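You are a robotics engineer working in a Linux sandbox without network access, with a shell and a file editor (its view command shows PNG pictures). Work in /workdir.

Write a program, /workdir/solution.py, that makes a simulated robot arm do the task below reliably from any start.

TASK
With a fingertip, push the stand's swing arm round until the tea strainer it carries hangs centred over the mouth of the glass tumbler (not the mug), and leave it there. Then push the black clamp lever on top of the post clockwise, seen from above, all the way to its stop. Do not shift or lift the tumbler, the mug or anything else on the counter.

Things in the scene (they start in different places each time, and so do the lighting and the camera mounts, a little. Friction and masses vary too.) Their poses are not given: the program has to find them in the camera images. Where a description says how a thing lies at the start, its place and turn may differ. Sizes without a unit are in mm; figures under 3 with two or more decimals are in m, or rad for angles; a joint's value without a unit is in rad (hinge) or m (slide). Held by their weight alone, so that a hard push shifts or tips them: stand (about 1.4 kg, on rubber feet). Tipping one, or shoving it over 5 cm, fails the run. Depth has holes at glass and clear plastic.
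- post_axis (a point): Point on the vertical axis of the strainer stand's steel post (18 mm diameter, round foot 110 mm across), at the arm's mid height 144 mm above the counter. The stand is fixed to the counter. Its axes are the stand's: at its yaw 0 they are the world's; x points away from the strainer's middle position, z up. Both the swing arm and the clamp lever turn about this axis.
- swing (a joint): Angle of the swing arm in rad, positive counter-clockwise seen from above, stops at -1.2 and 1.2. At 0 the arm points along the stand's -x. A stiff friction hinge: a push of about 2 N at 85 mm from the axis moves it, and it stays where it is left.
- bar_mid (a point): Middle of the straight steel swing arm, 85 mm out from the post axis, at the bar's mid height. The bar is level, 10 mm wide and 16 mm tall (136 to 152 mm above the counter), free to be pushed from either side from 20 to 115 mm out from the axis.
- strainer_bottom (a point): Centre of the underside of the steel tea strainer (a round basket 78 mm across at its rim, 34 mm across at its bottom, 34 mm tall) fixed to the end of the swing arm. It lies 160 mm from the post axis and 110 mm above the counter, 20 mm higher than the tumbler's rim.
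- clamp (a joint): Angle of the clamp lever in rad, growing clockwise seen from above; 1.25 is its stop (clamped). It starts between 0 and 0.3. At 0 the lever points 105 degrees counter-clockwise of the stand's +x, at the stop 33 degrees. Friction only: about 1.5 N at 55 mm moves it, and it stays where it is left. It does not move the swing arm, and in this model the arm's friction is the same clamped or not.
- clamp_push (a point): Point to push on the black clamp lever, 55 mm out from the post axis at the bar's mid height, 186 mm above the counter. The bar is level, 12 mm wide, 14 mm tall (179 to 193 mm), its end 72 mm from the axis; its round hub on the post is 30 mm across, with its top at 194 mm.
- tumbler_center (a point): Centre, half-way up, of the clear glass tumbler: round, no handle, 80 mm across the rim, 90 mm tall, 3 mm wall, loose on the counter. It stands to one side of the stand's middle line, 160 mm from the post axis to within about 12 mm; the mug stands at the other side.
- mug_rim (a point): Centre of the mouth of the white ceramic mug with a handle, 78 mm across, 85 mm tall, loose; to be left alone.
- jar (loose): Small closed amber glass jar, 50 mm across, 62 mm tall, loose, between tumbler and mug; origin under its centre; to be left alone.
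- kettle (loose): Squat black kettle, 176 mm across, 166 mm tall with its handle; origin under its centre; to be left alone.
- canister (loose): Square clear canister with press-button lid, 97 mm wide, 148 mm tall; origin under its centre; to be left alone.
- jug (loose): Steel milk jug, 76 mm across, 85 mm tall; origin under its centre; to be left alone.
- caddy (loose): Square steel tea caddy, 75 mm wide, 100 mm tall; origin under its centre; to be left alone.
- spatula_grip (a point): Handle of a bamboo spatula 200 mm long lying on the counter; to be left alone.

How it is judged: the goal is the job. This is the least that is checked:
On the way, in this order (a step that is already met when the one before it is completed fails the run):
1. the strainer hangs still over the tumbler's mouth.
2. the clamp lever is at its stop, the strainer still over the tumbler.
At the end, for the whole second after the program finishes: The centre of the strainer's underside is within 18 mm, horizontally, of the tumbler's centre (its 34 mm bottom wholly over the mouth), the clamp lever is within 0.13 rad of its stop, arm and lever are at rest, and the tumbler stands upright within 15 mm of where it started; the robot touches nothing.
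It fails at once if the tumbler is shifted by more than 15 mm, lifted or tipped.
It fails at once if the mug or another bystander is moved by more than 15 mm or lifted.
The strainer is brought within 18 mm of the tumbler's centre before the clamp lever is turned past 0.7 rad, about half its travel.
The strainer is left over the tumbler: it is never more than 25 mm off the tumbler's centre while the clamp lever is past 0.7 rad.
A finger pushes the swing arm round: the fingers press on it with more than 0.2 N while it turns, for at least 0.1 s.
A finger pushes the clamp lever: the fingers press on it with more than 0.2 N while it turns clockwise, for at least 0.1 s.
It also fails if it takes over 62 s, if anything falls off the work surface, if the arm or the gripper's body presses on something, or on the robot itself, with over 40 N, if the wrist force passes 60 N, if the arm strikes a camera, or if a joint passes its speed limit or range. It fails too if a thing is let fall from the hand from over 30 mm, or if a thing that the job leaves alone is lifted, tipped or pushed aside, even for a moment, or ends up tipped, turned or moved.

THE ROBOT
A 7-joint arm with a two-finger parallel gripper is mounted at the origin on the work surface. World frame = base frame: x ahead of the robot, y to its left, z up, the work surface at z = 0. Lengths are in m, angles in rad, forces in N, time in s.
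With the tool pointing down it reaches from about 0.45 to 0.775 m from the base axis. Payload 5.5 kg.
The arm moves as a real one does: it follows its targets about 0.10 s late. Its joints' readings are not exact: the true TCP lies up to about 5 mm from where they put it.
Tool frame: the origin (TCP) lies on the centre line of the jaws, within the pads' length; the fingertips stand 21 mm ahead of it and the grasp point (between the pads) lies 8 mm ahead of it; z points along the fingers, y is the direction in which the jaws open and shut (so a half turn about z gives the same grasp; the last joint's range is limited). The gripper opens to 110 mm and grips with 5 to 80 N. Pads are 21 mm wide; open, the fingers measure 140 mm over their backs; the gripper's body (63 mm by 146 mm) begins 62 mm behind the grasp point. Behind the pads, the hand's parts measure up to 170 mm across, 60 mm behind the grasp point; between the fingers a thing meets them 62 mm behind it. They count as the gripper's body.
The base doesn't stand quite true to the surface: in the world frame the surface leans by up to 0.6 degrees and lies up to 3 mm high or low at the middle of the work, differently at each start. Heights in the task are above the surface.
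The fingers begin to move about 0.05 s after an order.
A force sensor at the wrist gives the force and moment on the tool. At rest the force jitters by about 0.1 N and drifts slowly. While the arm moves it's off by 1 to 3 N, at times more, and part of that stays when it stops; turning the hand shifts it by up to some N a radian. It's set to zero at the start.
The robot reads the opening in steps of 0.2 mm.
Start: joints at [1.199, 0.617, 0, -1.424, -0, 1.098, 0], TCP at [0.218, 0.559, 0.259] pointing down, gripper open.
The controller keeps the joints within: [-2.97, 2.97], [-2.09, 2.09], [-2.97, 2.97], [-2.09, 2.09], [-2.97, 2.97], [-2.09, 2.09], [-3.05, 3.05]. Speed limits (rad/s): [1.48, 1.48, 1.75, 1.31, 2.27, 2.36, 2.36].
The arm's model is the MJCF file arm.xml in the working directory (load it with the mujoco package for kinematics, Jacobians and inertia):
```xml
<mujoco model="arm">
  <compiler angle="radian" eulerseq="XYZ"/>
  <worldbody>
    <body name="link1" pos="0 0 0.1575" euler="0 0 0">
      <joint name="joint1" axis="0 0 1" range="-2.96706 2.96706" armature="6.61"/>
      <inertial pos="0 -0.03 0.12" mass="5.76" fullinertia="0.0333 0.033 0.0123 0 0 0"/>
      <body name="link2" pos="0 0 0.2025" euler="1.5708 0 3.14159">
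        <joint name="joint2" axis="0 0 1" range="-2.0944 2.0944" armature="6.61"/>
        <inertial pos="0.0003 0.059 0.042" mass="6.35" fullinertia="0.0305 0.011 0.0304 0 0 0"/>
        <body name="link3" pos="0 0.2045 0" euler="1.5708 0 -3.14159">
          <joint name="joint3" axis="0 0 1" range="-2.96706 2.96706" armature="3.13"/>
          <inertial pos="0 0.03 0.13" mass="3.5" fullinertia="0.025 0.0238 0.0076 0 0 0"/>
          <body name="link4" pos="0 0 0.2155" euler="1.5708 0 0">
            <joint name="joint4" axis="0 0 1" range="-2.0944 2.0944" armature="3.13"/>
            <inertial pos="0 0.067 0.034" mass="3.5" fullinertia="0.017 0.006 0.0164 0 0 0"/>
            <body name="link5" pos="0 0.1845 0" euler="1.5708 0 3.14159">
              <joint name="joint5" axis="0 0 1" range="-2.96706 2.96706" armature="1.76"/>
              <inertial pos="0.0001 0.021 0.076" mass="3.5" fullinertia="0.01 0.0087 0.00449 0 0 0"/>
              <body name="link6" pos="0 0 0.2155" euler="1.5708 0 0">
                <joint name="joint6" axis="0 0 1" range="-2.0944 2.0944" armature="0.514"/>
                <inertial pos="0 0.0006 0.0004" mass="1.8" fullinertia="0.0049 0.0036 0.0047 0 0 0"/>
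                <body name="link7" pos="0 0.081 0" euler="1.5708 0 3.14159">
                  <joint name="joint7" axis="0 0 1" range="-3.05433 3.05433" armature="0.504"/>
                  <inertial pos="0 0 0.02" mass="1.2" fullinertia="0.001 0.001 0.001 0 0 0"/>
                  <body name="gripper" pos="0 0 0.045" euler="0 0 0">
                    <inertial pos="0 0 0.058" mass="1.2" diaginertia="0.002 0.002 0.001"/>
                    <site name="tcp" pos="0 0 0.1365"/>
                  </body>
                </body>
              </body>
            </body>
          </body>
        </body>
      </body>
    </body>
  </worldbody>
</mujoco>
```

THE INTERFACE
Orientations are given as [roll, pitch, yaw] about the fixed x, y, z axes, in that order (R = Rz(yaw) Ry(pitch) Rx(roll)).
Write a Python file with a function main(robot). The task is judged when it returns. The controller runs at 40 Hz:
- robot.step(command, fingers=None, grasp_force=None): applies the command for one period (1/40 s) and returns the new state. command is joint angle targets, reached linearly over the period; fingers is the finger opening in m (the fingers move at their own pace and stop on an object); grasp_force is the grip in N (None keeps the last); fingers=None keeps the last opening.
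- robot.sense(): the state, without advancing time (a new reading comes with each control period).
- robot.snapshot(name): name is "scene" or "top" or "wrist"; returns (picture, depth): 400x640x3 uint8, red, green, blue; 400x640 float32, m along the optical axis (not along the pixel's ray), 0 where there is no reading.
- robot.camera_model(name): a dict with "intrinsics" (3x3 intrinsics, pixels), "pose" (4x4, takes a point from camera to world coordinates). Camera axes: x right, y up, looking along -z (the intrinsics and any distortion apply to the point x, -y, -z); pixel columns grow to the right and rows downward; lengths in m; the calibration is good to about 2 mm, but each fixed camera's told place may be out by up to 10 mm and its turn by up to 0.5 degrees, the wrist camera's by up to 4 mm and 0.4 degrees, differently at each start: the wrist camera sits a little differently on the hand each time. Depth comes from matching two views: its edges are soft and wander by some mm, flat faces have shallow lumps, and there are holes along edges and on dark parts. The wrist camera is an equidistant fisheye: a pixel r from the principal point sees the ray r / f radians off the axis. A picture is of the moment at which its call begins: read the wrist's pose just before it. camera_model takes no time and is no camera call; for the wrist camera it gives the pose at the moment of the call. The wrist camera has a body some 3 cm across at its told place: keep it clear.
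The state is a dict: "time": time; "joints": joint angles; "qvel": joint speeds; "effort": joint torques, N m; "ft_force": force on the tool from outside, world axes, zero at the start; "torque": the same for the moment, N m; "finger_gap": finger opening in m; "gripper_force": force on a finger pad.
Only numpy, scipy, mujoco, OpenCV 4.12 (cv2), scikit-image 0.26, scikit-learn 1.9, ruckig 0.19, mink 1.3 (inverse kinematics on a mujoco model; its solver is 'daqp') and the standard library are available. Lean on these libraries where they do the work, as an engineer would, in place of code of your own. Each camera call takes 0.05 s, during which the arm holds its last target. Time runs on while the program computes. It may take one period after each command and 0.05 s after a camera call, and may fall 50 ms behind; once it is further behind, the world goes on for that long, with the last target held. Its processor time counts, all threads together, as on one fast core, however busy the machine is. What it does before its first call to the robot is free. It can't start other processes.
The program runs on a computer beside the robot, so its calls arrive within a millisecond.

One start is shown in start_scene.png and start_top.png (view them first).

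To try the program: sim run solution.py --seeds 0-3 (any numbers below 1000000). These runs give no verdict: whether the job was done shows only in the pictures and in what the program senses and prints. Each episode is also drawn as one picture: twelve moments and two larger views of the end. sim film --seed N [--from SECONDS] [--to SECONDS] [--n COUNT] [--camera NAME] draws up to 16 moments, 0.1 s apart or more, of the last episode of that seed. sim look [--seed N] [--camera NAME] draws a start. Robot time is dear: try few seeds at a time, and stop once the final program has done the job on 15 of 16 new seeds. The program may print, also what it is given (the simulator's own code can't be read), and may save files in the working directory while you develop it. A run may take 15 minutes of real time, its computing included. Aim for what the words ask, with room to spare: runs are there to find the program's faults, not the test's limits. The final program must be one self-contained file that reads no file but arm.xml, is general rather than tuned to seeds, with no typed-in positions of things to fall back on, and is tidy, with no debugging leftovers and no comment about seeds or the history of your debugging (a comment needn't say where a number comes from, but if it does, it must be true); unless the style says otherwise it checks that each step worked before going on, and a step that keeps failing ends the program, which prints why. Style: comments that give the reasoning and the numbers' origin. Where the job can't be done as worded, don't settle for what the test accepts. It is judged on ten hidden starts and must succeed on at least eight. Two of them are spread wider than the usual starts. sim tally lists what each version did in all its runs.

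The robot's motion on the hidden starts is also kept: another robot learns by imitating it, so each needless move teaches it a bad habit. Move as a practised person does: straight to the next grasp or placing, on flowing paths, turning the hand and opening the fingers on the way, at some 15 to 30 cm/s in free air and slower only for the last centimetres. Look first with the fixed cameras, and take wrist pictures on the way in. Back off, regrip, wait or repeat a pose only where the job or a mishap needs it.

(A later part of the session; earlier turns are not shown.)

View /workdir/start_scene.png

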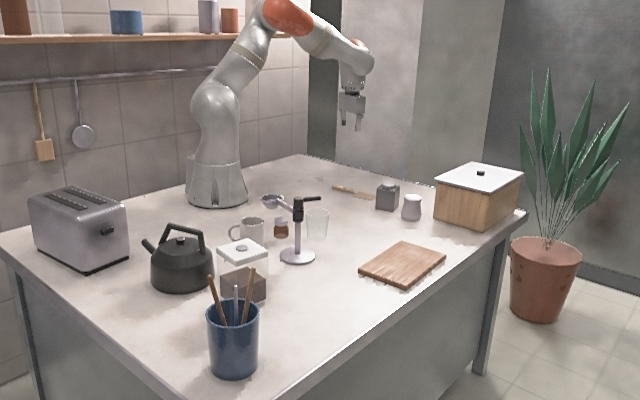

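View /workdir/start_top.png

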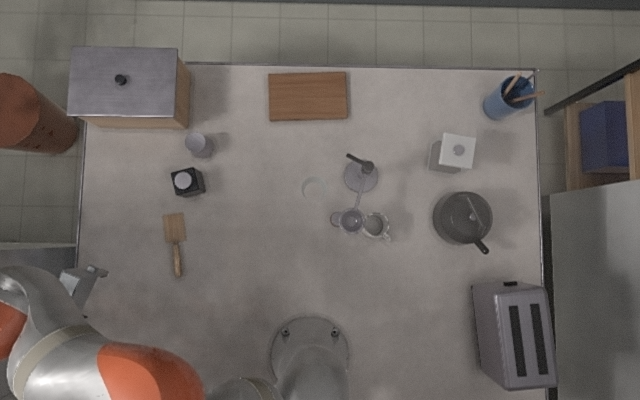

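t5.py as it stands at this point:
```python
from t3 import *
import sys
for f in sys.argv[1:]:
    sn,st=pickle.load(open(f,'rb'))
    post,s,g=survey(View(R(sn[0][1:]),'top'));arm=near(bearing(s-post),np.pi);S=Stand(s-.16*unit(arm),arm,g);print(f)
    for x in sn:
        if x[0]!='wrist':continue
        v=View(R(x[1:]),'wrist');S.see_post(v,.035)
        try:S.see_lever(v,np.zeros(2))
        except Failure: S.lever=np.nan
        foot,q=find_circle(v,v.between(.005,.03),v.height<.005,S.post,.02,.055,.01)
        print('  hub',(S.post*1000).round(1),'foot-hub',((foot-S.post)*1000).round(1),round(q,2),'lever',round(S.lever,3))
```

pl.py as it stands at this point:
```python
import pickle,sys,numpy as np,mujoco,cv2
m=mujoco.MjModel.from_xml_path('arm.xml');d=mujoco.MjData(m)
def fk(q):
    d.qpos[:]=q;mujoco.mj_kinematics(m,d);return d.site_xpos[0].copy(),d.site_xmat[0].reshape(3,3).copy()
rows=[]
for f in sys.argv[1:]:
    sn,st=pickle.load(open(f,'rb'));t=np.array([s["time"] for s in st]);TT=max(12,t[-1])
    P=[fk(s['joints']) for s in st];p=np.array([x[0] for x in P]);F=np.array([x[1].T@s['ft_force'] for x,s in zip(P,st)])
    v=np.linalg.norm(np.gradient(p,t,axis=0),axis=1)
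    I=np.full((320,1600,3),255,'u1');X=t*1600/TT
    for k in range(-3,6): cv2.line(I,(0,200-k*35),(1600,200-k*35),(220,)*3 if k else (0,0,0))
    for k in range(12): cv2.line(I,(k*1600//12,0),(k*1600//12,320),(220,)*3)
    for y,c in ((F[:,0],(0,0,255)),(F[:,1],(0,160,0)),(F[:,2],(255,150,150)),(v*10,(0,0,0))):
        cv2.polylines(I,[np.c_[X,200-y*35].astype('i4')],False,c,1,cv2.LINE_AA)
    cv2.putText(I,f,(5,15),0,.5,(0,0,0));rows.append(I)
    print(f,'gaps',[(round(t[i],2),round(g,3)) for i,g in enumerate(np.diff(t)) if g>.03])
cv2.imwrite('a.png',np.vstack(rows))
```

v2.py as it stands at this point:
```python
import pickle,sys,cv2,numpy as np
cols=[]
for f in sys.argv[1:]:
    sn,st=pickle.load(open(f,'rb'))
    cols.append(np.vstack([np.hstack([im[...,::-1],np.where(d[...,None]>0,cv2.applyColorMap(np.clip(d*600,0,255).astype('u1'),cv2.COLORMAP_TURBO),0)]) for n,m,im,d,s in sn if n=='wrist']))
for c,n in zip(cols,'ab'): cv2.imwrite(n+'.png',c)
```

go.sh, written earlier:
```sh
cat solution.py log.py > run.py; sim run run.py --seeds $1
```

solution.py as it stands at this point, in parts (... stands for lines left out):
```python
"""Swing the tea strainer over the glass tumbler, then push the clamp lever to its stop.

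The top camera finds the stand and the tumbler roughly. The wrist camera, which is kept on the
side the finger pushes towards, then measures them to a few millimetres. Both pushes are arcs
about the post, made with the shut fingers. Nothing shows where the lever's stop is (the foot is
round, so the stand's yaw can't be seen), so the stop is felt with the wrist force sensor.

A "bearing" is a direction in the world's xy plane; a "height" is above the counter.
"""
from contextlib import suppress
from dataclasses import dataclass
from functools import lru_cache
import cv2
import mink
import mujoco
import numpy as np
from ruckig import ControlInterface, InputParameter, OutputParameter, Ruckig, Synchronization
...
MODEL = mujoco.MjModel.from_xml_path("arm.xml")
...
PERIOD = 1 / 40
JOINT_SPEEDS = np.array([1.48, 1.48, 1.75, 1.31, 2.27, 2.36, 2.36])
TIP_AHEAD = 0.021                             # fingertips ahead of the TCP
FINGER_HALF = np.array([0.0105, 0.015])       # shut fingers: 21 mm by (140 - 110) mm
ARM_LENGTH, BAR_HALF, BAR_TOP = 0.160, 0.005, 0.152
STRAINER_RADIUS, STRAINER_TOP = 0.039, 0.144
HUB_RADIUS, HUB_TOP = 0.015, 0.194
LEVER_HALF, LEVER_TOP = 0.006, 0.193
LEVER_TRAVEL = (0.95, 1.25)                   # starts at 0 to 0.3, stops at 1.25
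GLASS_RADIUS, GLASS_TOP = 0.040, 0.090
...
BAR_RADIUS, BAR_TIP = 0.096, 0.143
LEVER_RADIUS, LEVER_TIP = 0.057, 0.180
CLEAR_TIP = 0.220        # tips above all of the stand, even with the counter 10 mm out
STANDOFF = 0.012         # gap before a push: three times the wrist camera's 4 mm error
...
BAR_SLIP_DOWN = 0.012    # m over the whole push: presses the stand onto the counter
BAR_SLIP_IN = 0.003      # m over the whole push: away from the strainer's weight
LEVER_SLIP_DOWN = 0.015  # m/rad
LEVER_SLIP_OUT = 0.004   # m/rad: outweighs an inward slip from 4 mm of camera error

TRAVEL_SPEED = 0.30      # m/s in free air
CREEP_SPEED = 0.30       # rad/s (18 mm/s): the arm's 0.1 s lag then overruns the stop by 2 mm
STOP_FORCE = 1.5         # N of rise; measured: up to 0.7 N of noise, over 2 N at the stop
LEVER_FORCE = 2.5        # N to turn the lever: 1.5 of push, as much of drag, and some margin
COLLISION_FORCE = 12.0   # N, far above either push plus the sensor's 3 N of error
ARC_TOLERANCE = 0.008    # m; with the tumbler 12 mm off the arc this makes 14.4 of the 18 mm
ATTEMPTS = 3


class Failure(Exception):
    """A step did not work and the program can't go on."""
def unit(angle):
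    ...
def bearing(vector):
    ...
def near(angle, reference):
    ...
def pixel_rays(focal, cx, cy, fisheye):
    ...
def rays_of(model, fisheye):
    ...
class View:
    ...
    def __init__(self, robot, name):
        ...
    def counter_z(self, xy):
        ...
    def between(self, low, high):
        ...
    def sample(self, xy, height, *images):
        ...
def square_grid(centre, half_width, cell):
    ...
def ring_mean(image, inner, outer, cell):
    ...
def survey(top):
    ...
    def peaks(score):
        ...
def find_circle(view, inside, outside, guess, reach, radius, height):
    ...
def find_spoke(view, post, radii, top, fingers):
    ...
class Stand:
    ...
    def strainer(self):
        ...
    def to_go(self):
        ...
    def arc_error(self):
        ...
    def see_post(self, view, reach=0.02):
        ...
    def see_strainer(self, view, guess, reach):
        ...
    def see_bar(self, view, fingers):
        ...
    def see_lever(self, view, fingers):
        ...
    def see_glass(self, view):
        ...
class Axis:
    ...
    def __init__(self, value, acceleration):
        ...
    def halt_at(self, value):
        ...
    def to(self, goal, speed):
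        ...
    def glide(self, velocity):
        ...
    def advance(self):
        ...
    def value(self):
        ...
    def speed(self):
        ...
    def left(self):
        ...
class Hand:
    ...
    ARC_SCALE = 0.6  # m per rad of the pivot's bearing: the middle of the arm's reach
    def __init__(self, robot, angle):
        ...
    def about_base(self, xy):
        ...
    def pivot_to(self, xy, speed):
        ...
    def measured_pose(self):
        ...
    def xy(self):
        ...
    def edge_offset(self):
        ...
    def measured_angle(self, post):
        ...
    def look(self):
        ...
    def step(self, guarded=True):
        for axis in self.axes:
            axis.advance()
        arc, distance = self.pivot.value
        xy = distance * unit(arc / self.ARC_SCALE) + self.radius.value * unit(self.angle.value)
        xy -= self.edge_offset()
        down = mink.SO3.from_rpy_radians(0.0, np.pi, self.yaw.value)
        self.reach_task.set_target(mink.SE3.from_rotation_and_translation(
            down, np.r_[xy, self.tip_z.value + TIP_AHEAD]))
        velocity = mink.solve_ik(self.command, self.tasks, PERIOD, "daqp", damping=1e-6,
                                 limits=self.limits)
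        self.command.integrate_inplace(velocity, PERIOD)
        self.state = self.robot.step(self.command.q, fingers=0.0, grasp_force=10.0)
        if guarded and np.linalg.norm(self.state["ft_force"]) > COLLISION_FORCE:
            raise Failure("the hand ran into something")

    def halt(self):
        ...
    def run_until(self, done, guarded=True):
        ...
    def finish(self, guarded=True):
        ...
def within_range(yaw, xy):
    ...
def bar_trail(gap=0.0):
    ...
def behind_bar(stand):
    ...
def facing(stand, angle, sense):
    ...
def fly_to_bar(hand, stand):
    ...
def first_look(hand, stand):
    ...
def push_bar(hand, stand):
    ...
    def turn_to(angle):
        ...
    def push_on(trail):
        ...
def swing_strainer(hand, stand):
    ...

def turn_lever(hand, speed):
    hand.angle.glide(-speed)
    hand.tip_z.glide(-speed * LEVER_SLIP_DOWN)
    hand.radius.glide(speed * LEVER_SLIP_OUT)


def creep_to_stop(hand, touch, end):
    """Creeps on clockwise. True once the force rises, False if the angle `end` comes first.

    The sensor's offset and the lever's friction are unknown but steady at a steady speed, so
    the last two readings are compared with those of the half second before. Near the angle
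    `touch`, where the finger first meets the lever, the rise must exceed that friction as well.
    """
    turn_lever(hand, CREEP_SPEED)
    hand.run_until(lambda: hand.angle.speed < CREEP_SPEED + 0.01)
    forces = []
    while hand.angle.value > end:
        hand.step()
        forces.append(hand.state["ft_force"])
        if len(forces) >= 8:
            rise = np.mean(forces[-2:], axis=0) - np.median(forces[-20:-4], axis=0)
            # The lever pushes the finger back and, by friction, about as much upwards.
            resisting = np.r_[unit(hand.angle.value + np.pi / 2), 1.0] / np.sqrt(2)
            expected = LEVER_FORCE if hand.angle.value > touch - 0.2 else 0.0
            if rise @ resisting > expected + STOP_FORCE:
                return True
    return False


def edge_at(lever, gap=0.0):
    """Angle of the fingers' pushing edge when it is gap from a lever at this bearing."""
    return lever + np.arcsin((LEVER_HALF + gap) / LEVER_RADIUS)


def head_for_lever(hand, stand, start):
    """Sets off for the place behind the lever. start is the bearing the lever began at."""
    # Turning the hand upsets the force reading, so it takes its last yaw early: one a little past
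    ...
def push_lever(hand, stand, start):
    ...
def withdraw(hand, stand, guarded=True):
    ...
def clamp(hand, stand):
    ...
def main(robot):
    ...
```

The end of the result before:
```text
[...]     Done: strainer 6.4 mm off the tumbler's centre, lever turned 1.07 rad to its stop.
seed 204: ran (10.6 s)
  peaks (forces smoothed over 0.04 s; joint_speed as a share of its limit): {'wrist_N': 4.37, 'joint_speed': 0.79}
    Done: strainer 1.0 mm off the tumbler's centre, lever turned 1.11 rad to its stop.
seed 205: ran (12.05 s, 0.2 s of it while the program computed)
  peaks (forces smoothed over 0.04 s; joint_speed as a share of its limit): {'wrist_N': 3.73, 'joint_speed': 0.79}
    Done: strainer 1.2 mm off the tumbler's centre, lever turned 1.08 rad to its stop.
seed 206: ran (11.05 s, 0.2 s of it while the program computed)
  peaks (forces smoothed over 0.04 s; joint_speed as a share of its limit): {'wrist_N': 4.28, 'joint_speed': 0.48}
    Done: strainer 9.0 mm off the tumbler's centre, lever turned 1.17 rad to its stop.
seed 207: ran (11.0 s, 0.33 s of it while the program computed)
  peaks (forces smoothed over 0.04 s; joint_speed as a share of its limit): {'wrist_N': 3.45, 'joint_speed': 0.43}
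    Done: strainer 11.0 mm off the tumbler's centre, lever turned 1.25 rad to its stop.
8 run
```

```bash
cd /workdir; sim film --seed 202 --from 2.5 --to 14.5 --n 16 --camera wrist; mv r/* old; sh go.sh 202 | grep -v drawn; python t5.py r/*; python pl.py r/*; python v2.py r/* ; cp a.png b.png; python pl.py r/*
```

View /workdir/a.png

View /workdir/b.png

```text
picture: /workdir/pics/part_2_202.png
seed 202: ran (16.47 s, 0.1 s of it while the program computed)
  peaks (forces smoothed over 0.04 s; joint_speed as a share of its limit): {'wrist_N': 3.22, 'joint_speed': 0.58}
  printed:
    Done: strainer 3.2 mm off the tumbler's centre, lever turned 1.19 rad to its stop.
    r/220677_7529.pkl
1 run
r/220677_7529.pkl
  hub [626.8   8.5] foot-hub [1.5 0.5] 0.5 lever 1.52
  hub [623.8   7. ] foot-hub [1.5 2.5] 0.5 lever nan
  hub [622.8   6.5] foot-hub [2. 3.] 0.54 lever nan
  hub [625.1   8.8] foot-hub [1.3 0.7] 0.54 lever 1.516
  hub [632.6   2.3] foot-hub [-1.7  0.3] 0.43 lever 0.331
  hub [627.6   1.3] foot-hub [1.  2.5] 0.51 lever 0.35
  hub [627.3   1. ] foot-hub [1.5 3.5] 0.5 lever 0.362
r/220677_7529.pkl gaps [(np.float64(2.68), np.float64(0.075)), (np.float64(4.35), np.float64(0.075)), (np.float64(4.92), np.float64(0.075)), (np.float64(5.6), np.float64(0.075)), (np.float64(10.4), np.float64(0.075)), (np.float64(13.75), np.float64(0.075)), (np.float64(14.22), np.float64(0.075))]
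r/220677_7529.pkl gaps [(np.float64(2.68), np.float64(0.075)), (np.float64(4.35), np.float64(0.075)), (np.float64(4.92), np.float64(0.075)), (np.float64(5.6), np.float64(0.075)), (np.float64(10.4), np.float64(0.075)), (np.float64(13.75), np.float64(0.075)), (np.float64(14.22), np.float64(0.075))]
```

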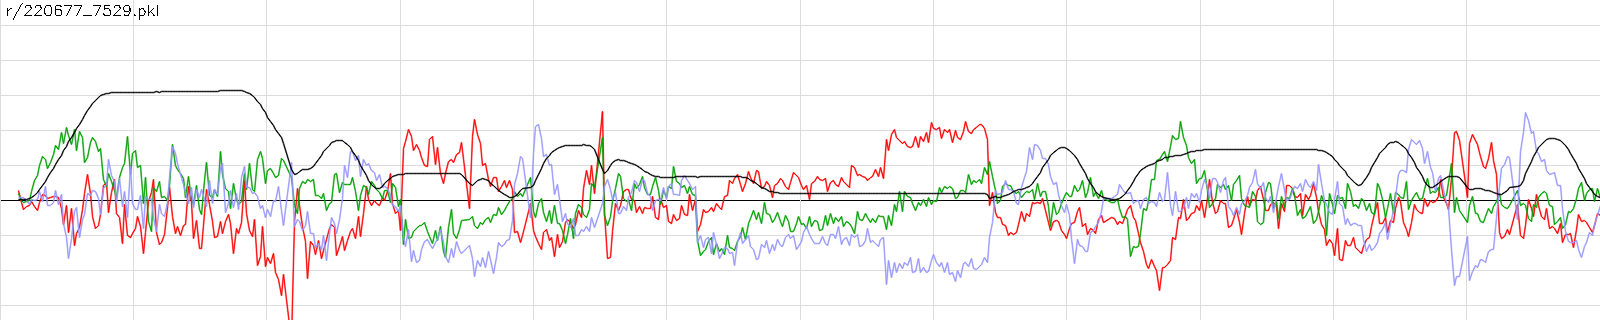

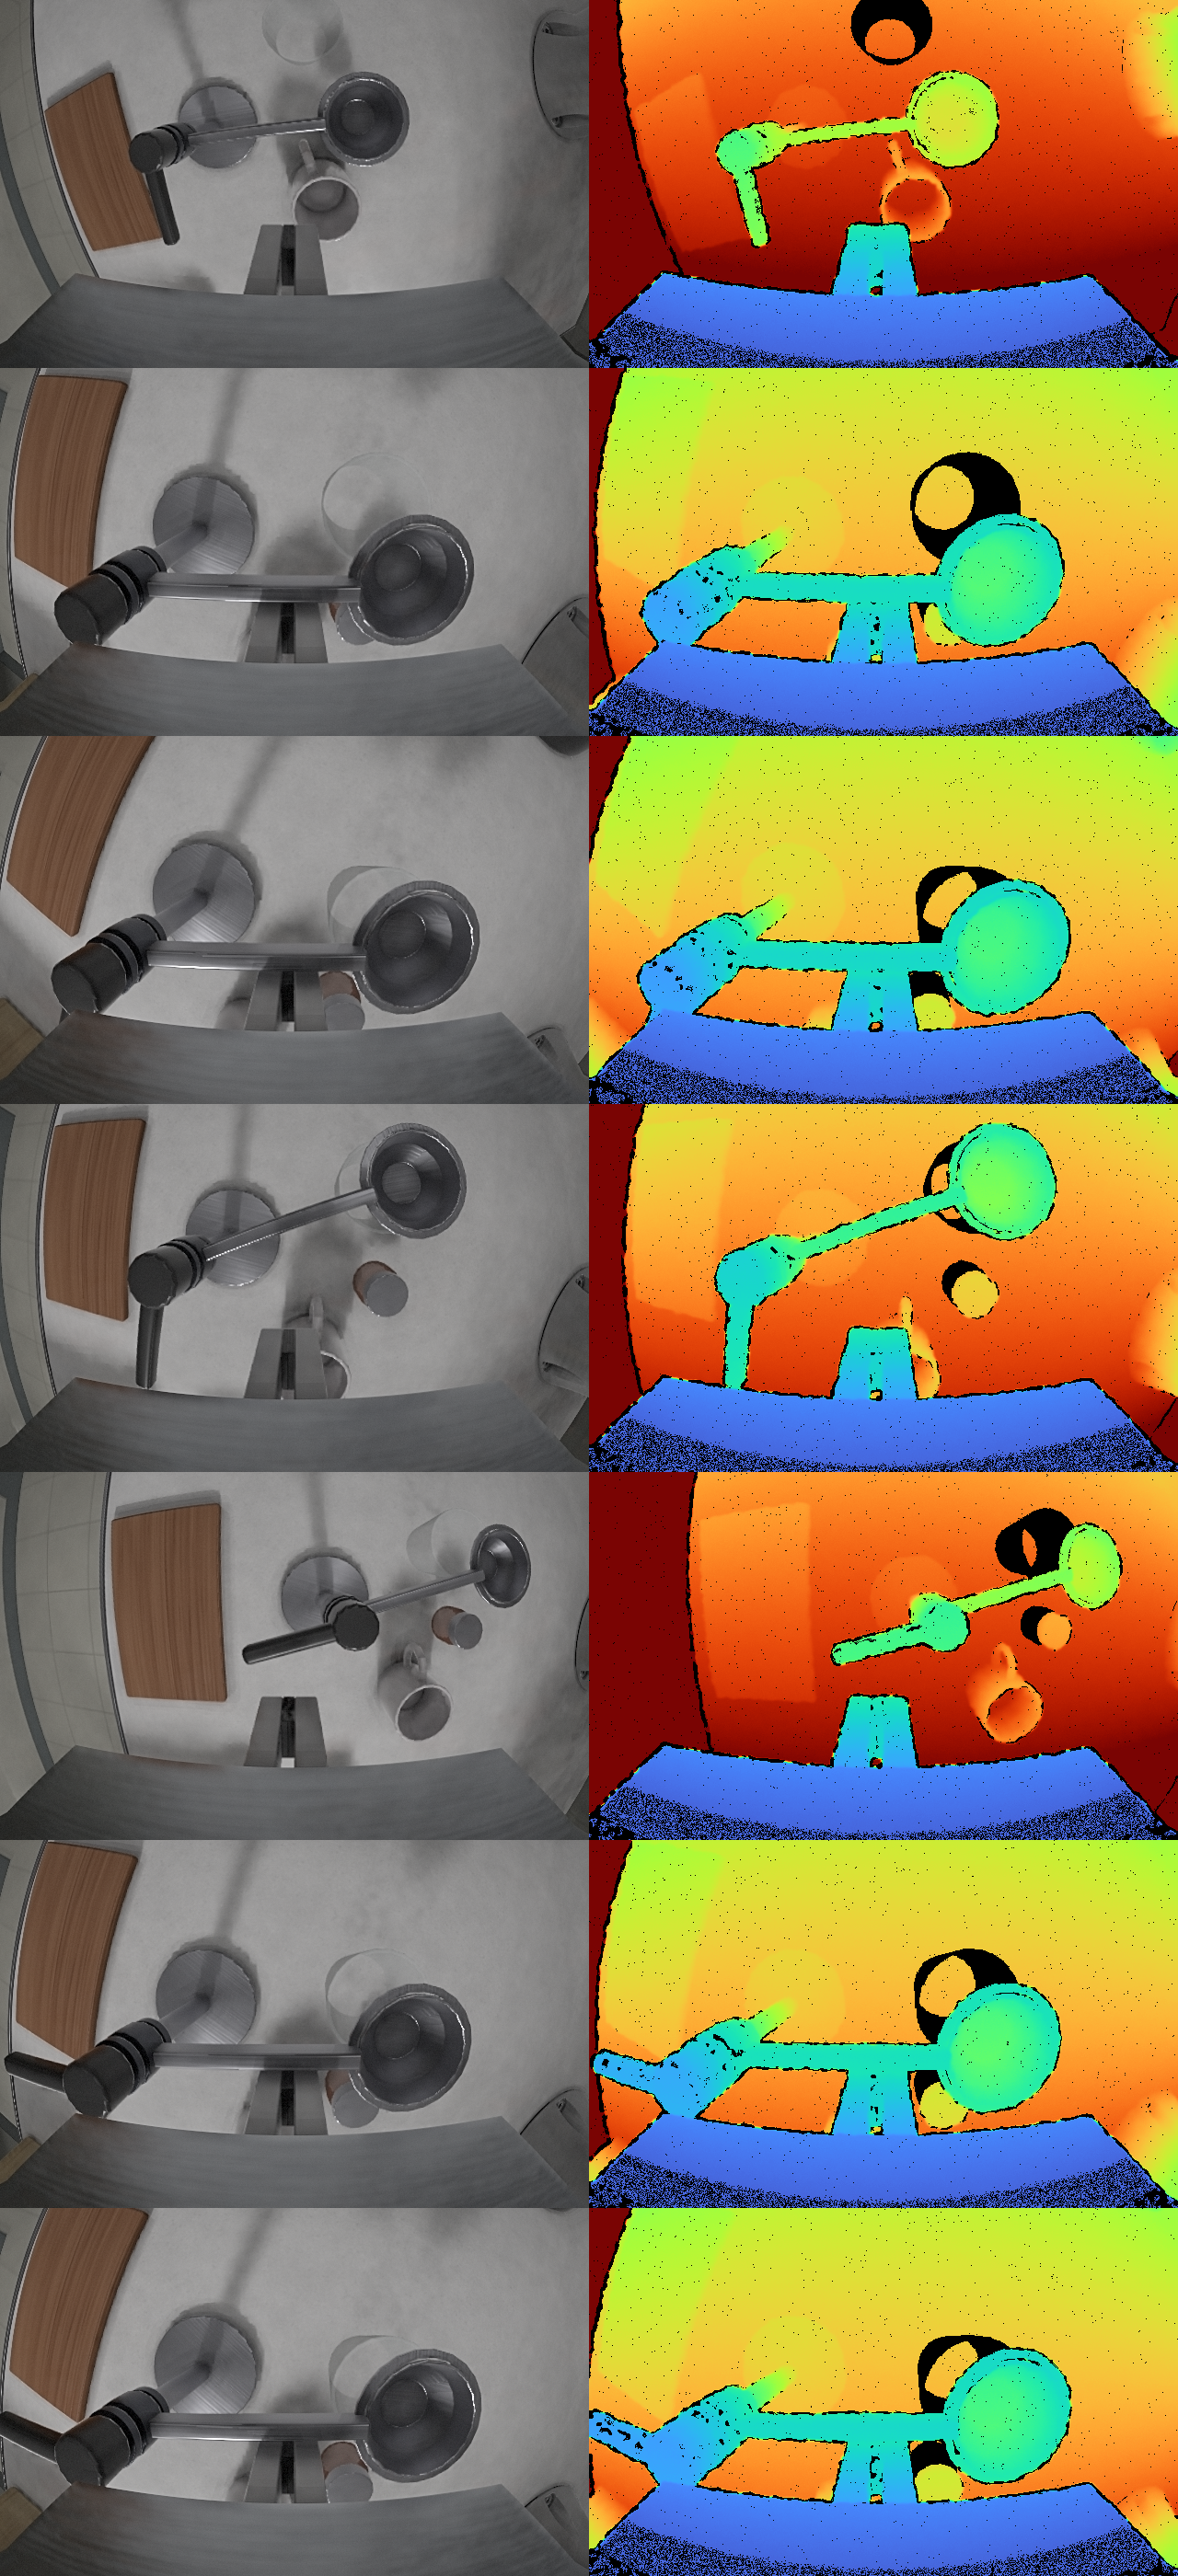

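```bash
cd /workdir; cat > t8.py <<'E'
import sys
exec(open('pl.py').read().split('rows=[]')[0])
rows=[]
for f in sys.argv[1:]:
    sn,st=pickle.load(open(f,'rb'))
    c=np.array([fk(s['cmd'])[0] for s in st]);v=np.diff(c,axis=0)*40;F=np.array([s['ft_force'] for s in st])[1:];T=np.array([s['torque'] for s in st])[1:]
    i=np.flatnonzero((abs(v[:,2]+.0045)<.0002)&(abs(np.hypot(v[:,0],v[:,1])-.0185)<.002));i=max(np.split(i,np.flatnonzero(np.diff(i)>1)+1),key=len)
    n=-v[i,:2]/np.linalg.norm(v[i,:2],axis=1)[:,None];t=np.c_[-n[:,1],n[:,0]]
    i2=np.r_[i,i[-1]+1,i[-1]+2];n=np.r_[n,n[-2:]];t=np.r_[t,t[-2:]]
    F=F[i2]-np.median(F[i[:10]],0);T=T[i2]-np.median(T[i[:10]],0)
    I=np.full((220,480,3),255,'u1')
    for k in range(-1,4): cv2.line(I,(0,170-k*45),(480,170-k*45),(200,)*3)
    for y,col in (((F[:,:2]*n).sum(1),(0,0,255)),(F[:,2],(255,150,150)),(-(T[:,:2]*t).sum(1)/.14,(0,0,0))):
        cv2.polylines(I,[np.c_[np.arange(len(y))*5,170-y*45].astype('i4')],False,col,1,cv2.LINE_AA)
    cv2.putText(I,f,(5,15),0,.5,(0,0,0));rows.append(I)
while len(rows)%4: rows.append(rows[0]*0)
cv2.imwrite('a.png',np.vstack([np.hstack(rows[i:i+4]) for i in range(0,len(rows),4)]))
E
python t8.py r/* old/2199* old/22004* old/22005* old/2203* old/2204* old/2205*
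```

View /workdir/a.png

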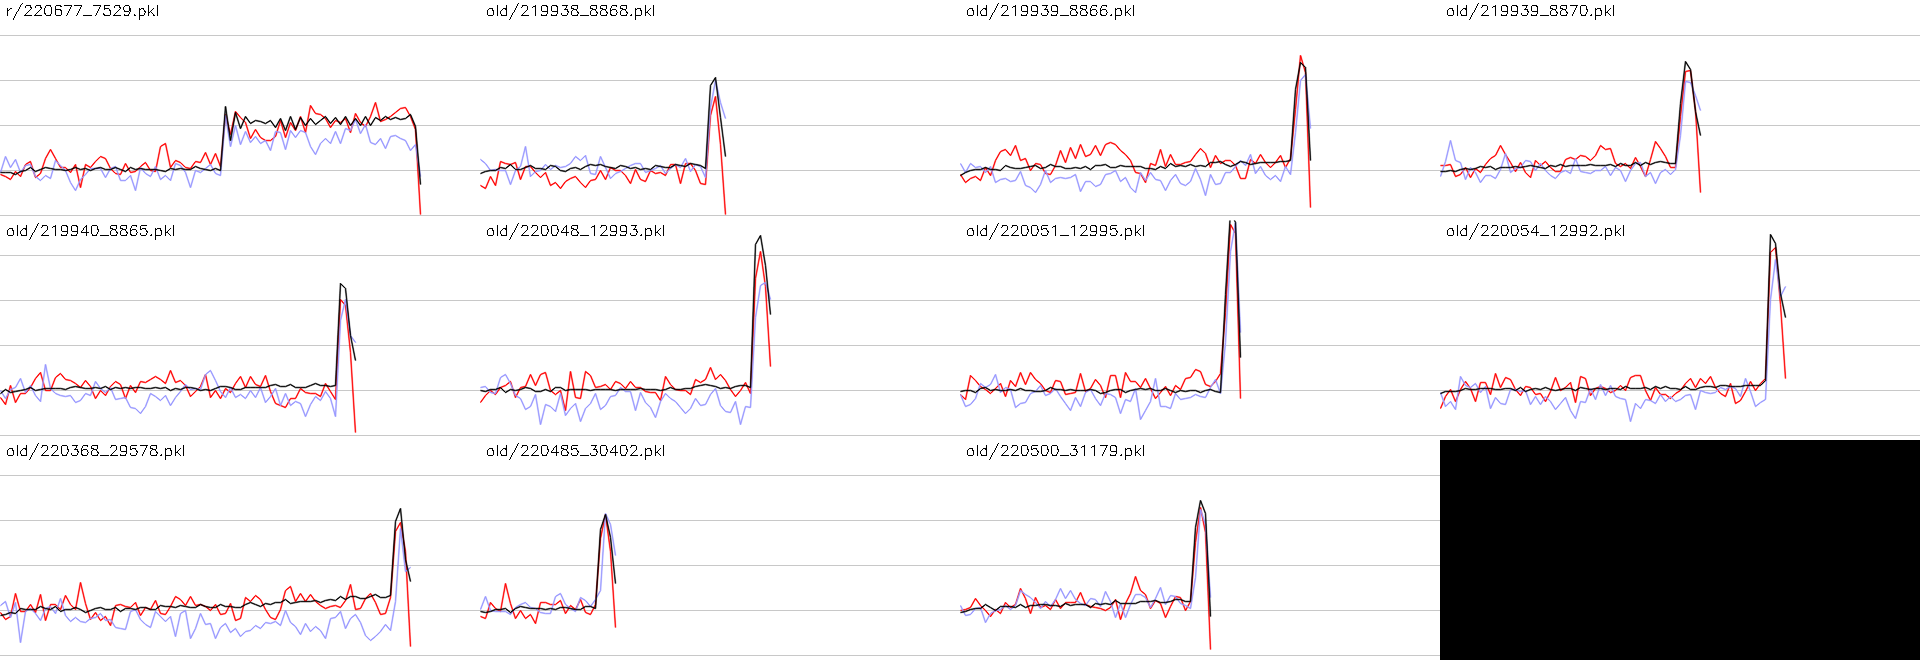

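```bash
cd /workdir; python - <<'E'
s=open('solution.py').read()
def rep(a,b):
    global s
    assert s.count(a)==1,a
    s=s.replace(a,b)
def between(a,b,new):
    global s
    i=s.index(a);j=s.index(b,i);s=s[:i]+new+s[j:]
between("STOP_FORCE =","COLLISION_FORCE",'''SENSOR_ARM = 0.14        # m from the wrist sensor down to the lever: measured moment over force
STOP_FORCE = 0.4         # N of rise; measured: under 0.2 N of noise, 1 N or more at the stop
LEVER_FORCE = 2.0        # N to turn the lever: the task's 1.5 N and some margin
''')
between("def creep_to_stop","def edge_at",'''def creep_to_stop(hand, touch, end):
    """Creeps on clockwise. True once the push hardens, False if the angle `end` comes first.

    A light stand gives way at only 1 N more than the lever takes, so the push is read from the
    wrist's moment, which is several times less noisy than its force. The sensor's offset and the
    lever's friction are unknown but steady at a steady speed, so the last two readings are
    compared with those of the half second before. Near the angle `touch`, where the finger first
    meets the lever, the rise must exceed that friction as well.
    """
    turn_lever(hand, CREEP_SPEED)
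    hand.run_until(lambda: hand.angle.speed < CREEP_SPEED + 0.01)
    moments = []
    while hand.angle.value > end:
        hand.step()
        moments.append(hand.state["torque"][:2])
        if len(moments) >= 8:
            # Resistance to the push, met below the sensor, is a moment about the lever's line.
            change = np.array(moments[-2:]) - np.median(moments[-20:-4], axis=0)
            rise = min(change @ unit(hand.angle.value)) / SENSOR_ARM
            expected = LEVER_FORCE if hand.angle.value > touch - 0.2 else 0.0
            if rise > expected + STOP_FORCE:
                return True
    return False


''')
rep("so the stop is felt with the wrist force sensor.","so the stop is felt with the wrist's sensor.")
open('solution.py','w').write(s)
E
cat > t9.py <<'E'
import sys
exec(open('pl.py').read().split('rows=[]')[0])
for f in sys.argv[1:]:
    sn,st=pickle.load(open(f,'rb'))
    c=np.array([fk(s['cmd'])[0] for s in st]);v=np.diff(c,axis=0)*40;T=np.array([s['torque'][:2] for s in st])[1:]
    i=np.flatnonzero((abs(v[:,2]+.0045)<.0002)&(abs(np.hypot(v[:,0],v[:,1])-.0185)<.002));i=max(np.split(i,np.flatnonzero(np.diff(i)>1)+1),key=len)
    r=[]
    for k in range(8,len(i)+2):
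        G=T[i[0]:i[0]+k];n=v[i[min(k,len(i))-1],:2];n=n/np.linalg.norm(n);r.append(min((G[-2:]-np.median(G[-20:-4],axis=0))@[-n[1],n[0]])/.14)
    j=np.argmax(np.array(r)>.4);print(f,j,len(r),'noise max',np.max(r[:j-1]).round(2),np.round(r[j-1:j+3],2))
E
python t9.py r/* old/2199* old/22004* old/22005* old/2203* old/2204* old/2205*; mv r/* old; sh go.sh 202 | grep -v drawn; python t9.py r/*; python t5.py r/*
```

```text
r/220677_7529.pkl 39 77 noise max 0.08 [-0.05  0.63  0.63  0.89]
old/219938_8868.pkl 40 42 noise max 0.07 [-0.07  1.78  1.07]
old/219939_8866.pkl 61 63 noise max 0.09 [0.02 1.58 2.08]
old/219939_8870.pkl 42 45 noise max 0.09 [-0.01  1.3   2.07  1.14]
old/219940_8865.pkl 62 64 noise max 0.06 [-0.01  2.13  1.1 ]
old/220048_12993.pkl 49 51 noise max 0.07 [-0.02  3.14  2.67]
old/220051_12995.pkl 47 49 noise max 0.01 [-0.07  2.13  3.75]
old/220054_12992.pkl 60 62 noise max 0.07 [0.09 3.13 2.04]
old/220368_29578.pkl 73 75 noise max 0.1 [0.05 1.68 0.83]
old/220485_30402.pkl 18 20 noise max 0.08 [0.   1.75 1.57]
old/220500_31179.pkl 41 43 noise max 0.09 [-0.04  1.6   1.92]
seed 202: ran (10.92 s, 0.1 s of it while the program computed)
  peaks (forces smoothed over 0.04 s; joint_speed as a share of its limit): {'wrist_N': 3.02, 'joint_speed': 0.58}
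  printed:
    Done: strainer 4.5 mm off the tumbler's centre, lever turned 1.01 rad to its stop.
    r/220747_8454.pkl
1 run
r/220747_8454.pkl 39 41 noise max 0.08 [-0.05  0.63  0.63]
r/220747_8454.pkl
  hub [626.8   8.5] foot-hub [1.5 0.5] 0.5 lever 1.52
  hub [623.8   7. ] foot-hub [1.5 2.5] 0.5 lever nan
  hub [622.8   6.5] foot-hub [2. 3.] 0.54 lever nan
  hub [625.1   8.8] foot-hub [1.3 0.7] 0.54 lever 1.516
  hub [628.6   7.8] foot-hub [-1.  0.] 0.46 lever 0.502
```

```bash
cd /workdir; sed -i 's/^STOP_FORCE = .*/STOP_FORCE = 0.3         # N of rise; measured: up to 0.1 N of noise, 0.6 N or more at the stop/' solution.py; awk 'length>100{print FNR": "length}' solution.py; sim run solution.py --seeds 300-307 | grep -v "drawn\|printed"
```

```text
seed 300: ran (11.54 s, 0.32 s of it while the program computed)
  peaks (forces smoothed over 0.04 s; joint_speed as a share of its limit): {'wrist_N': 3.97, 'joint_speed': 0.79}
    Done: strainer 0.7 mm off the tumbler's centre, lever turned 1.18 rad to its stop.
seed 301: ran (12.45 s, 0.42 s of it while the program computed)
  peaks (forces smoothed over 0.04 s; joint_speed as a share of its limit): {'wrist_N': 3.15, 'joint_speed': 0.46}
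    Done: strainer 1.7 mm off the tumbler's centre, lever turned 1.24 rad to its stop.
seed 302: ran (11.29 s, 0.44 s of it while the program computed)
  peaks (forces smoothed over 0.04 s; joint_speed as a share of its limit): {'wrist_N': 4.97, 'joint_speed': 0.78}
    Done: strainer 8.1 mm off the tumbler's centre, lever turned 1.01 rad to its stop.
seed 303: ran (11.13 s, 0.46 s of it while the program computed)
  peaks (forces smoothed over 0.04 s; joint_speed as a share of its limit): {'wrist_N': 3.38, 'joint_speed': 0.57}
    Done: strainer 4.2 mm off the tumbler's centre, lever turned 1.01 rad to its stop.
seed 304: ran (11.7 s)
  peaks (forces smoothed over 0.04 s; joint_speed as a share of its limit): {'wrist_N': 3.65, 'joint_speed': 0.79}
    Done: strainer 12.4 mm off the tumbler's centre, lever turned 1.22 rad to its stop.
seed 305: ran (11.47 s, 0.05 s of it while the program computed)
  peaks (forces smoothed over 0.04 s; joint_speed as a share of its limit): {'wrist_N': 4.44, 'joint_speed': 0.44}
    Done: strainer 1.5 mm off the tumbler's centre, lever turned 1.25 rad to its stop.
seed 306: ran (11.72 s, 0.33 s of it while the program computed)
  peaks (forces smoothed over 0.04 s; joint_speed as a share of its limit): {'wrist_N': 3.36, 'joint_speed': 0.47}
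    Done: strainer 2.5 mm off the tumbler's centre, lever turned 1.22 rad to its stop.
seed 307: ran (11.04 s, 0.49 s of it while the program computed)
  peaks (forces smoothed over 0.04 s; joint_speed as a share of its limit): {'wrist_N': 4.48, 'joint_speed': 0.64}
    Done: strainer 8.1 mm off the tumbler's centre, lever turned 1.04 rad to its stop.
8 run
```

```bash
cd /workdir; sim run solution.py --seeds 308-315 | grep -v "drawn\|printed"; sim tally | tail -6; python - <<'E'
import cv2,glob,numpy as np
ims=[cv2.imread(glob.glob(f'pics/film_*_{s}.png')[0])[675:1000,130:600] for s in range(300,316)]
cv2.imwrite('a.png',np.vstack([np.hstack(ims[i:i+4]) for i in range(0,16,4)]))
E
sed -n '20,64p;575,650p' solution.py
```

View /workdir/a.png

```text
seed 308: ran (12.48 s, 0.73 s of it while the program computed)
  peaks (forces smoothed over 0.04 s; joint_speed as a share of its limit): {'wrist_N': 3.45, 'joint_speed': 0.79}
    Done: strainer 7.7 mm off the tumbler's centre, lever turned 1.05 rad to its stop.
seed 309: ran (12.17 s, 0.45 s of it while the program computed)
  peaks (forces smoothed over 0.04 s; joint_speed as a share of its limit): {'wrist_N': 4.42, 'joint_speed': 0.79}
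    Done: strainer 7.5 mm off the tumbler's centre, lever turned 1.18 rad to its stop.
seed 310: ran (11.64 s, 0.54 s of it while the program computed)
  peaks (forces smoothed over 0.04 s; joint_speed as a share of its limit): {'wrist_N': 5.65, 'joint_speed': 0.78}
    Done: strainer 2.7 mm off the tumbler's centre, lever turned 1.15 rad to its stop.
seed 311: ran (11.96 s, 0.61 s of it while the program computed)
  peaks (forces smoothed over 0.04 s; joint_speed as a share of its limit): {'wrist_N': 5.2, 'joint_speed': 0.78}
    Done: strainer 10.2 mm off the tumbler's centre, lever turned 1.11 rad to its stop.
seed 312: ran (10.88 s, 0.08 s of it while the program computed)
  peaks (forces smoothed over 0.04 s; joint_speed as a share of its limit): {'wrist_N': 4.57, 'joint_speed': 0.6}
    Done: strainer 10.9 mm off the tumbler's centre, lever turned 1.02 rad to its stop.
seed 313: ran (11.88 s, 0.08 s of it while the program computed)
  peaks (forces smoothed over 0.04 s; joint_speed as a share of its limit): {'wrist_N': 4.41, 'joint_speed': 0.79}
    Done: strainer 4.8 mm off the tumbler's centre, lever turned 1.27 rad to its stop.
seed 314: ran (11.82 s, 0.1 s of it while the program computed)
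  peaks (forces smoothed over 0.04 s; joint_speed as a share of its limit): {'wrist_N': 5.33, 'joint_speed': 0.79}
    Done: strainer 3.3 mm off the tumbler's centre, lever turned 1.05 rad to its stop.
seed 315: ran (11.73 s, 0.16 s of it while the program computed)
  peaks (forces smoothed over 0.04 s; joint_speed as a share of its limit): {'wrist_N': 3.74, 'joint_speed': 0.79}
    Done: strainer 6.0 mm off the tumbler's centre, lever turned 1.16 rad to its stop.
8 run
version 11, run.py: 1 runs, on seeds 109; peak wrist force 4 N, highest fall 0 mm, largest shift of a thing to be left alone 0 mm
version 12, run.py: 2 runs, on seeds 3,109; peak wrist force 4 N, highest fall 0 mm, largest shift of a thing to be left alone 0 mm
version 13, solution.py: 8 runs, on seeds 200-207; peak wrist force 5 N, highest fall 0 mm, largest shift of a thing to be left alone 0 mm
version 14, run.py: 1 runs, on seeds 202; peak wrist force 3 N, highest fall 0 mm, largest shift of a thing to be left alone 0 mm
version 15, run.py: 1 runs, on seeds 202; peak wrist force 3 N, highest fall 0 mm, largest shift of a thing to be left alone 0 mm
version 16, solution.py as it stands: 16 runs, on seeds 300-315; peak wrist force 6 N, highest fall 0 mm, largest shift of a thing to be left alone 0 mm
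cv2.setNumThreads(1)  # processor time is charged for all threads together
MODEL = mujoco.MjModel.from_xml_path("arm.xml")

# Sizes from the task's description (m, rad).
PERIOD = 1 / 40
JOINT_SPEEDS = np.array([1.48, 1.48, 1.75, 1.31, 2.27, 2.36, 2.36])
TIP_AHEAD = 0.021                             # fingertips ahead of the TCP
FINGER_HALF = np.array([0.0105, 0.015])       # shut fingers: 21 mm by (140 - 110) mm
ARM_LENGTH, BAR_HALF, BAR_TOP = 0.160, 0.005, 0.152
STRAINER_RADIUS, STRAINER_TOP = 0.039, 0.144
HUB_RADIUS, HUB_TOP = 0.015, 0.194
LEVER_HALF, LEVER_TOP = 0.006, 0.193
LEVER_TRAVEL = (0.95, 1.25)                   # starts at 0 to 0.3, stops at 1.25
GLASS_RADIUS, GLASS_TOP = 0.040, 0.090

# Where the fingers push. At 96 mm out they clear both the lever's end (72) and the strainer's
# rim (121). With the tips sinking from 143 to 131 mm they overlap the bar by 9 mm or more, and
# the hand's body, 73 mm higher, stays 10 mm over the hub. At 180 mm they cover the lever and pass
# well over the bar; their outer edge meets the lever 15 mm from its end.
BAR_RADIUS, BAR_TIP = 0.096, 0.143
LEVER_RADIUS, LEVER_TIP = 0.057, 0.180
CLEAR_TIP = 0.220        # tips above all of the stand, even with the counter 10 mm out
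STANDOFF = 0.012         # gap before a push: three times the wrist camera's 4 mm error

# The fingers' friction is about as large as the push itself, and a few mm of error decide which
# way it drags. Dragged sideways or upwards, the stand rocks onto the edge of its foot and then
# twists with no rise in force. So the fingers slip on purpose, the way that steadies it.
BAR_SLIP_DOWN = 0.012    # m over the whole push: presses the stand onto the counter
BAR_SLIP_IN = 0.003      # m over the whole push: away from the strainer's weight
LEVER_SLIP_DOWN = 0.015  # m/rad
LEVER_SLIP_OUT = 0.004   # m/rad: outweighs an inward slip from 4 mm of camera error

TRAVEL_SPEED = 0.30      # m/s in free air
CREEP_SPEED = 0.30       # rad/s (18 mm/s): the arm's 0.1 s lag then overruns the stop by 2 mm
SENSOR_ARM = 0.14        # m from the wrist sensor down to the lever: measured moment over force
STOP_FORCE = 0.3         # N of rise; measured: up to 0.1 N of noise, 0.6 N or more at the stop
LEVER_FORCE = 2.0        # N to turn the lever: the task's 1.5 N and some margin
COLLISION_FORCE = 12.0   # N, far above either push plus the sensor's 3 N of error
ARC_TOLERANCE = 0.008    # m; with the tumbler 12 mm off the arc this makes 14.4 of the 18 mm
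ATTEMPTS = 3


class Failure(Exception):
    """A step did not work and the program can't go on."""

    # Slowing down takes 0.25 rad; the rest of the 0.45 lets the force settle before the stop can
    # come, even with the camera's error. The 0.12 rad (7 mm) at the far end is for that error too.
    turn_lever(hand, 1.1)
    hand.run_until(lambda: hand.angle.value < edge_at(earliest) + 0.45)
    felt = creep_to_stop(hand, edge_at(stand.lever), edge_at(latest) - 0.12)

    # The command runs ahead of the arm: take it back at once so as not to rock the stand.
    hand.halt()
    hand.angle.halt_at(hand.measured_angle(stand.post))
    hand.angle.to(hand.angle.value + 0.15, 1.0)
    hand.run_until(lambda: hand.angle.left < 0.11)
    return felt


def withdraw(hand, stand, guarded=True):
    hand.tip_z.to(stand.counter_z + CLEAR_TIP, 0.18)
    hand.finish(guarded)


def clamp(hand, stand):
    """Clamps the lever and leaves the hand above it. Returns how far the lever has turned."""
    # A stiff hinge may have dragged the whole stand round, lever and all: look again on the way.
    head_for_lever(hand, stand, stand.lever)
    hand.run_until(lambda: hand.angle.left < 0.9 and hand.tip_z.left < 0.005)
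    view = hand.look()
    with suppress(Failure):  # if the hand hides them, the first look has to do
        stand.see_post(view)
        stand.see_lever(view, hand.xy)

    start = stand.lever
    for _ in range(ATTEMPTS):
        felt = push_lever(hand, stand, start)
        withdraw(hand, stand)
        view = hand.look()
        stand.see_post(view)
        stand.see_bar(view, hand.xy)
        stand.see_lever(view, hand.xy)
        turned = start - stand.lever
        # Unless the stop was felt, only the full travel proves that the lever has reached it.
        # The 0.1 rad allows for the camera's error and is inside the task's 0.13.
        if turned > LEVER_TRAVEL[0 if felt else 1] - 0.1:
            return turned
    raise Failure(f"the lever turned {turned:.2f} rad and did not reach its stop")


def main(robot):
    hand = None
    try:
        post, strainer, glass = survey(View(robot, "top"))
        arm = near(bearing(strainer - post), np.pi)
        stand = Stand(strainer - ARM_LENGTH * unit(arm), arm, glass)
        rays_of(robot.camera_model("wrist"), fisheye=True)  # cached now, not while moving
        hand = Hand(robot, behind_bar(stand))

        fly_to_bar(hand, stand)
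        first_look(hand, stand)
        swing_strainer(hand, stand)
        turned = clamp(hand, stand)
        # Should the stand have twisted, the arm can still be pushed back. The limit is wider here,
        # as the camera's error has turned with the hand since the tumbler was last seen.
        if stand.arc_error > ARC_TOLERANCE + 0.004:
            fly_to_bar(hand, stand)
            swing_strainer(hand, stand)
            withdraw(hand, stand)

        offset = np.linalg.norm(stand.strainer - stand.glass)
        if offset > 0.018:
            raise Failure(f"the strainer ended {1000 * offset:.0f} mm off the tumbler's centre")
        print(f"Done: strainer {1000 * offset:.1f} mm off the tumbler's centre, "
              f"lever turned {turned:.2f} rad to its stop.")
    except Failure as failure:
        print(f"Stopped: {failure}.")
        if hand is not None:
            hand.halt()
            withdraw(hand, stand, guarded=False)
```

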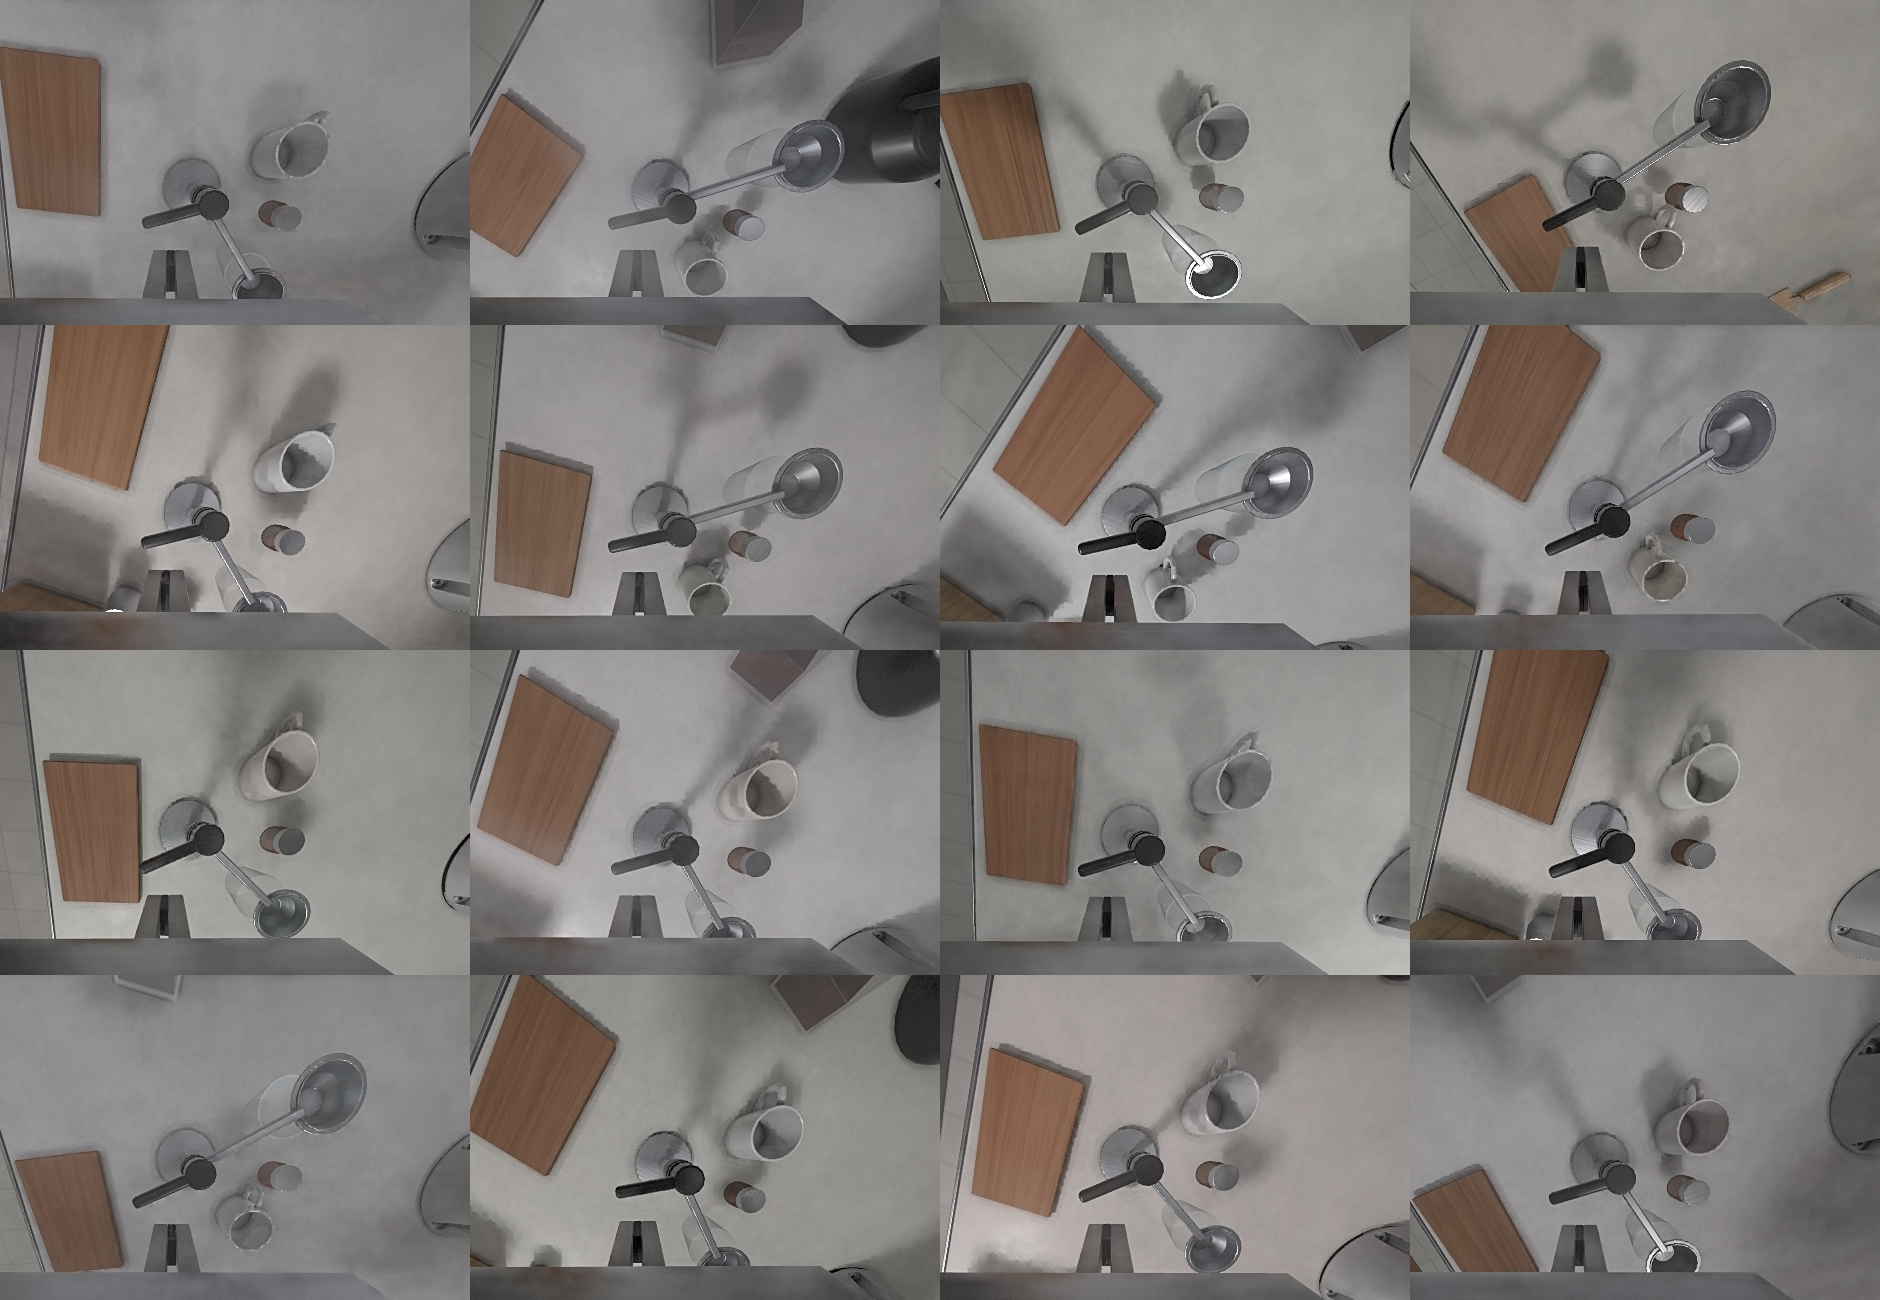

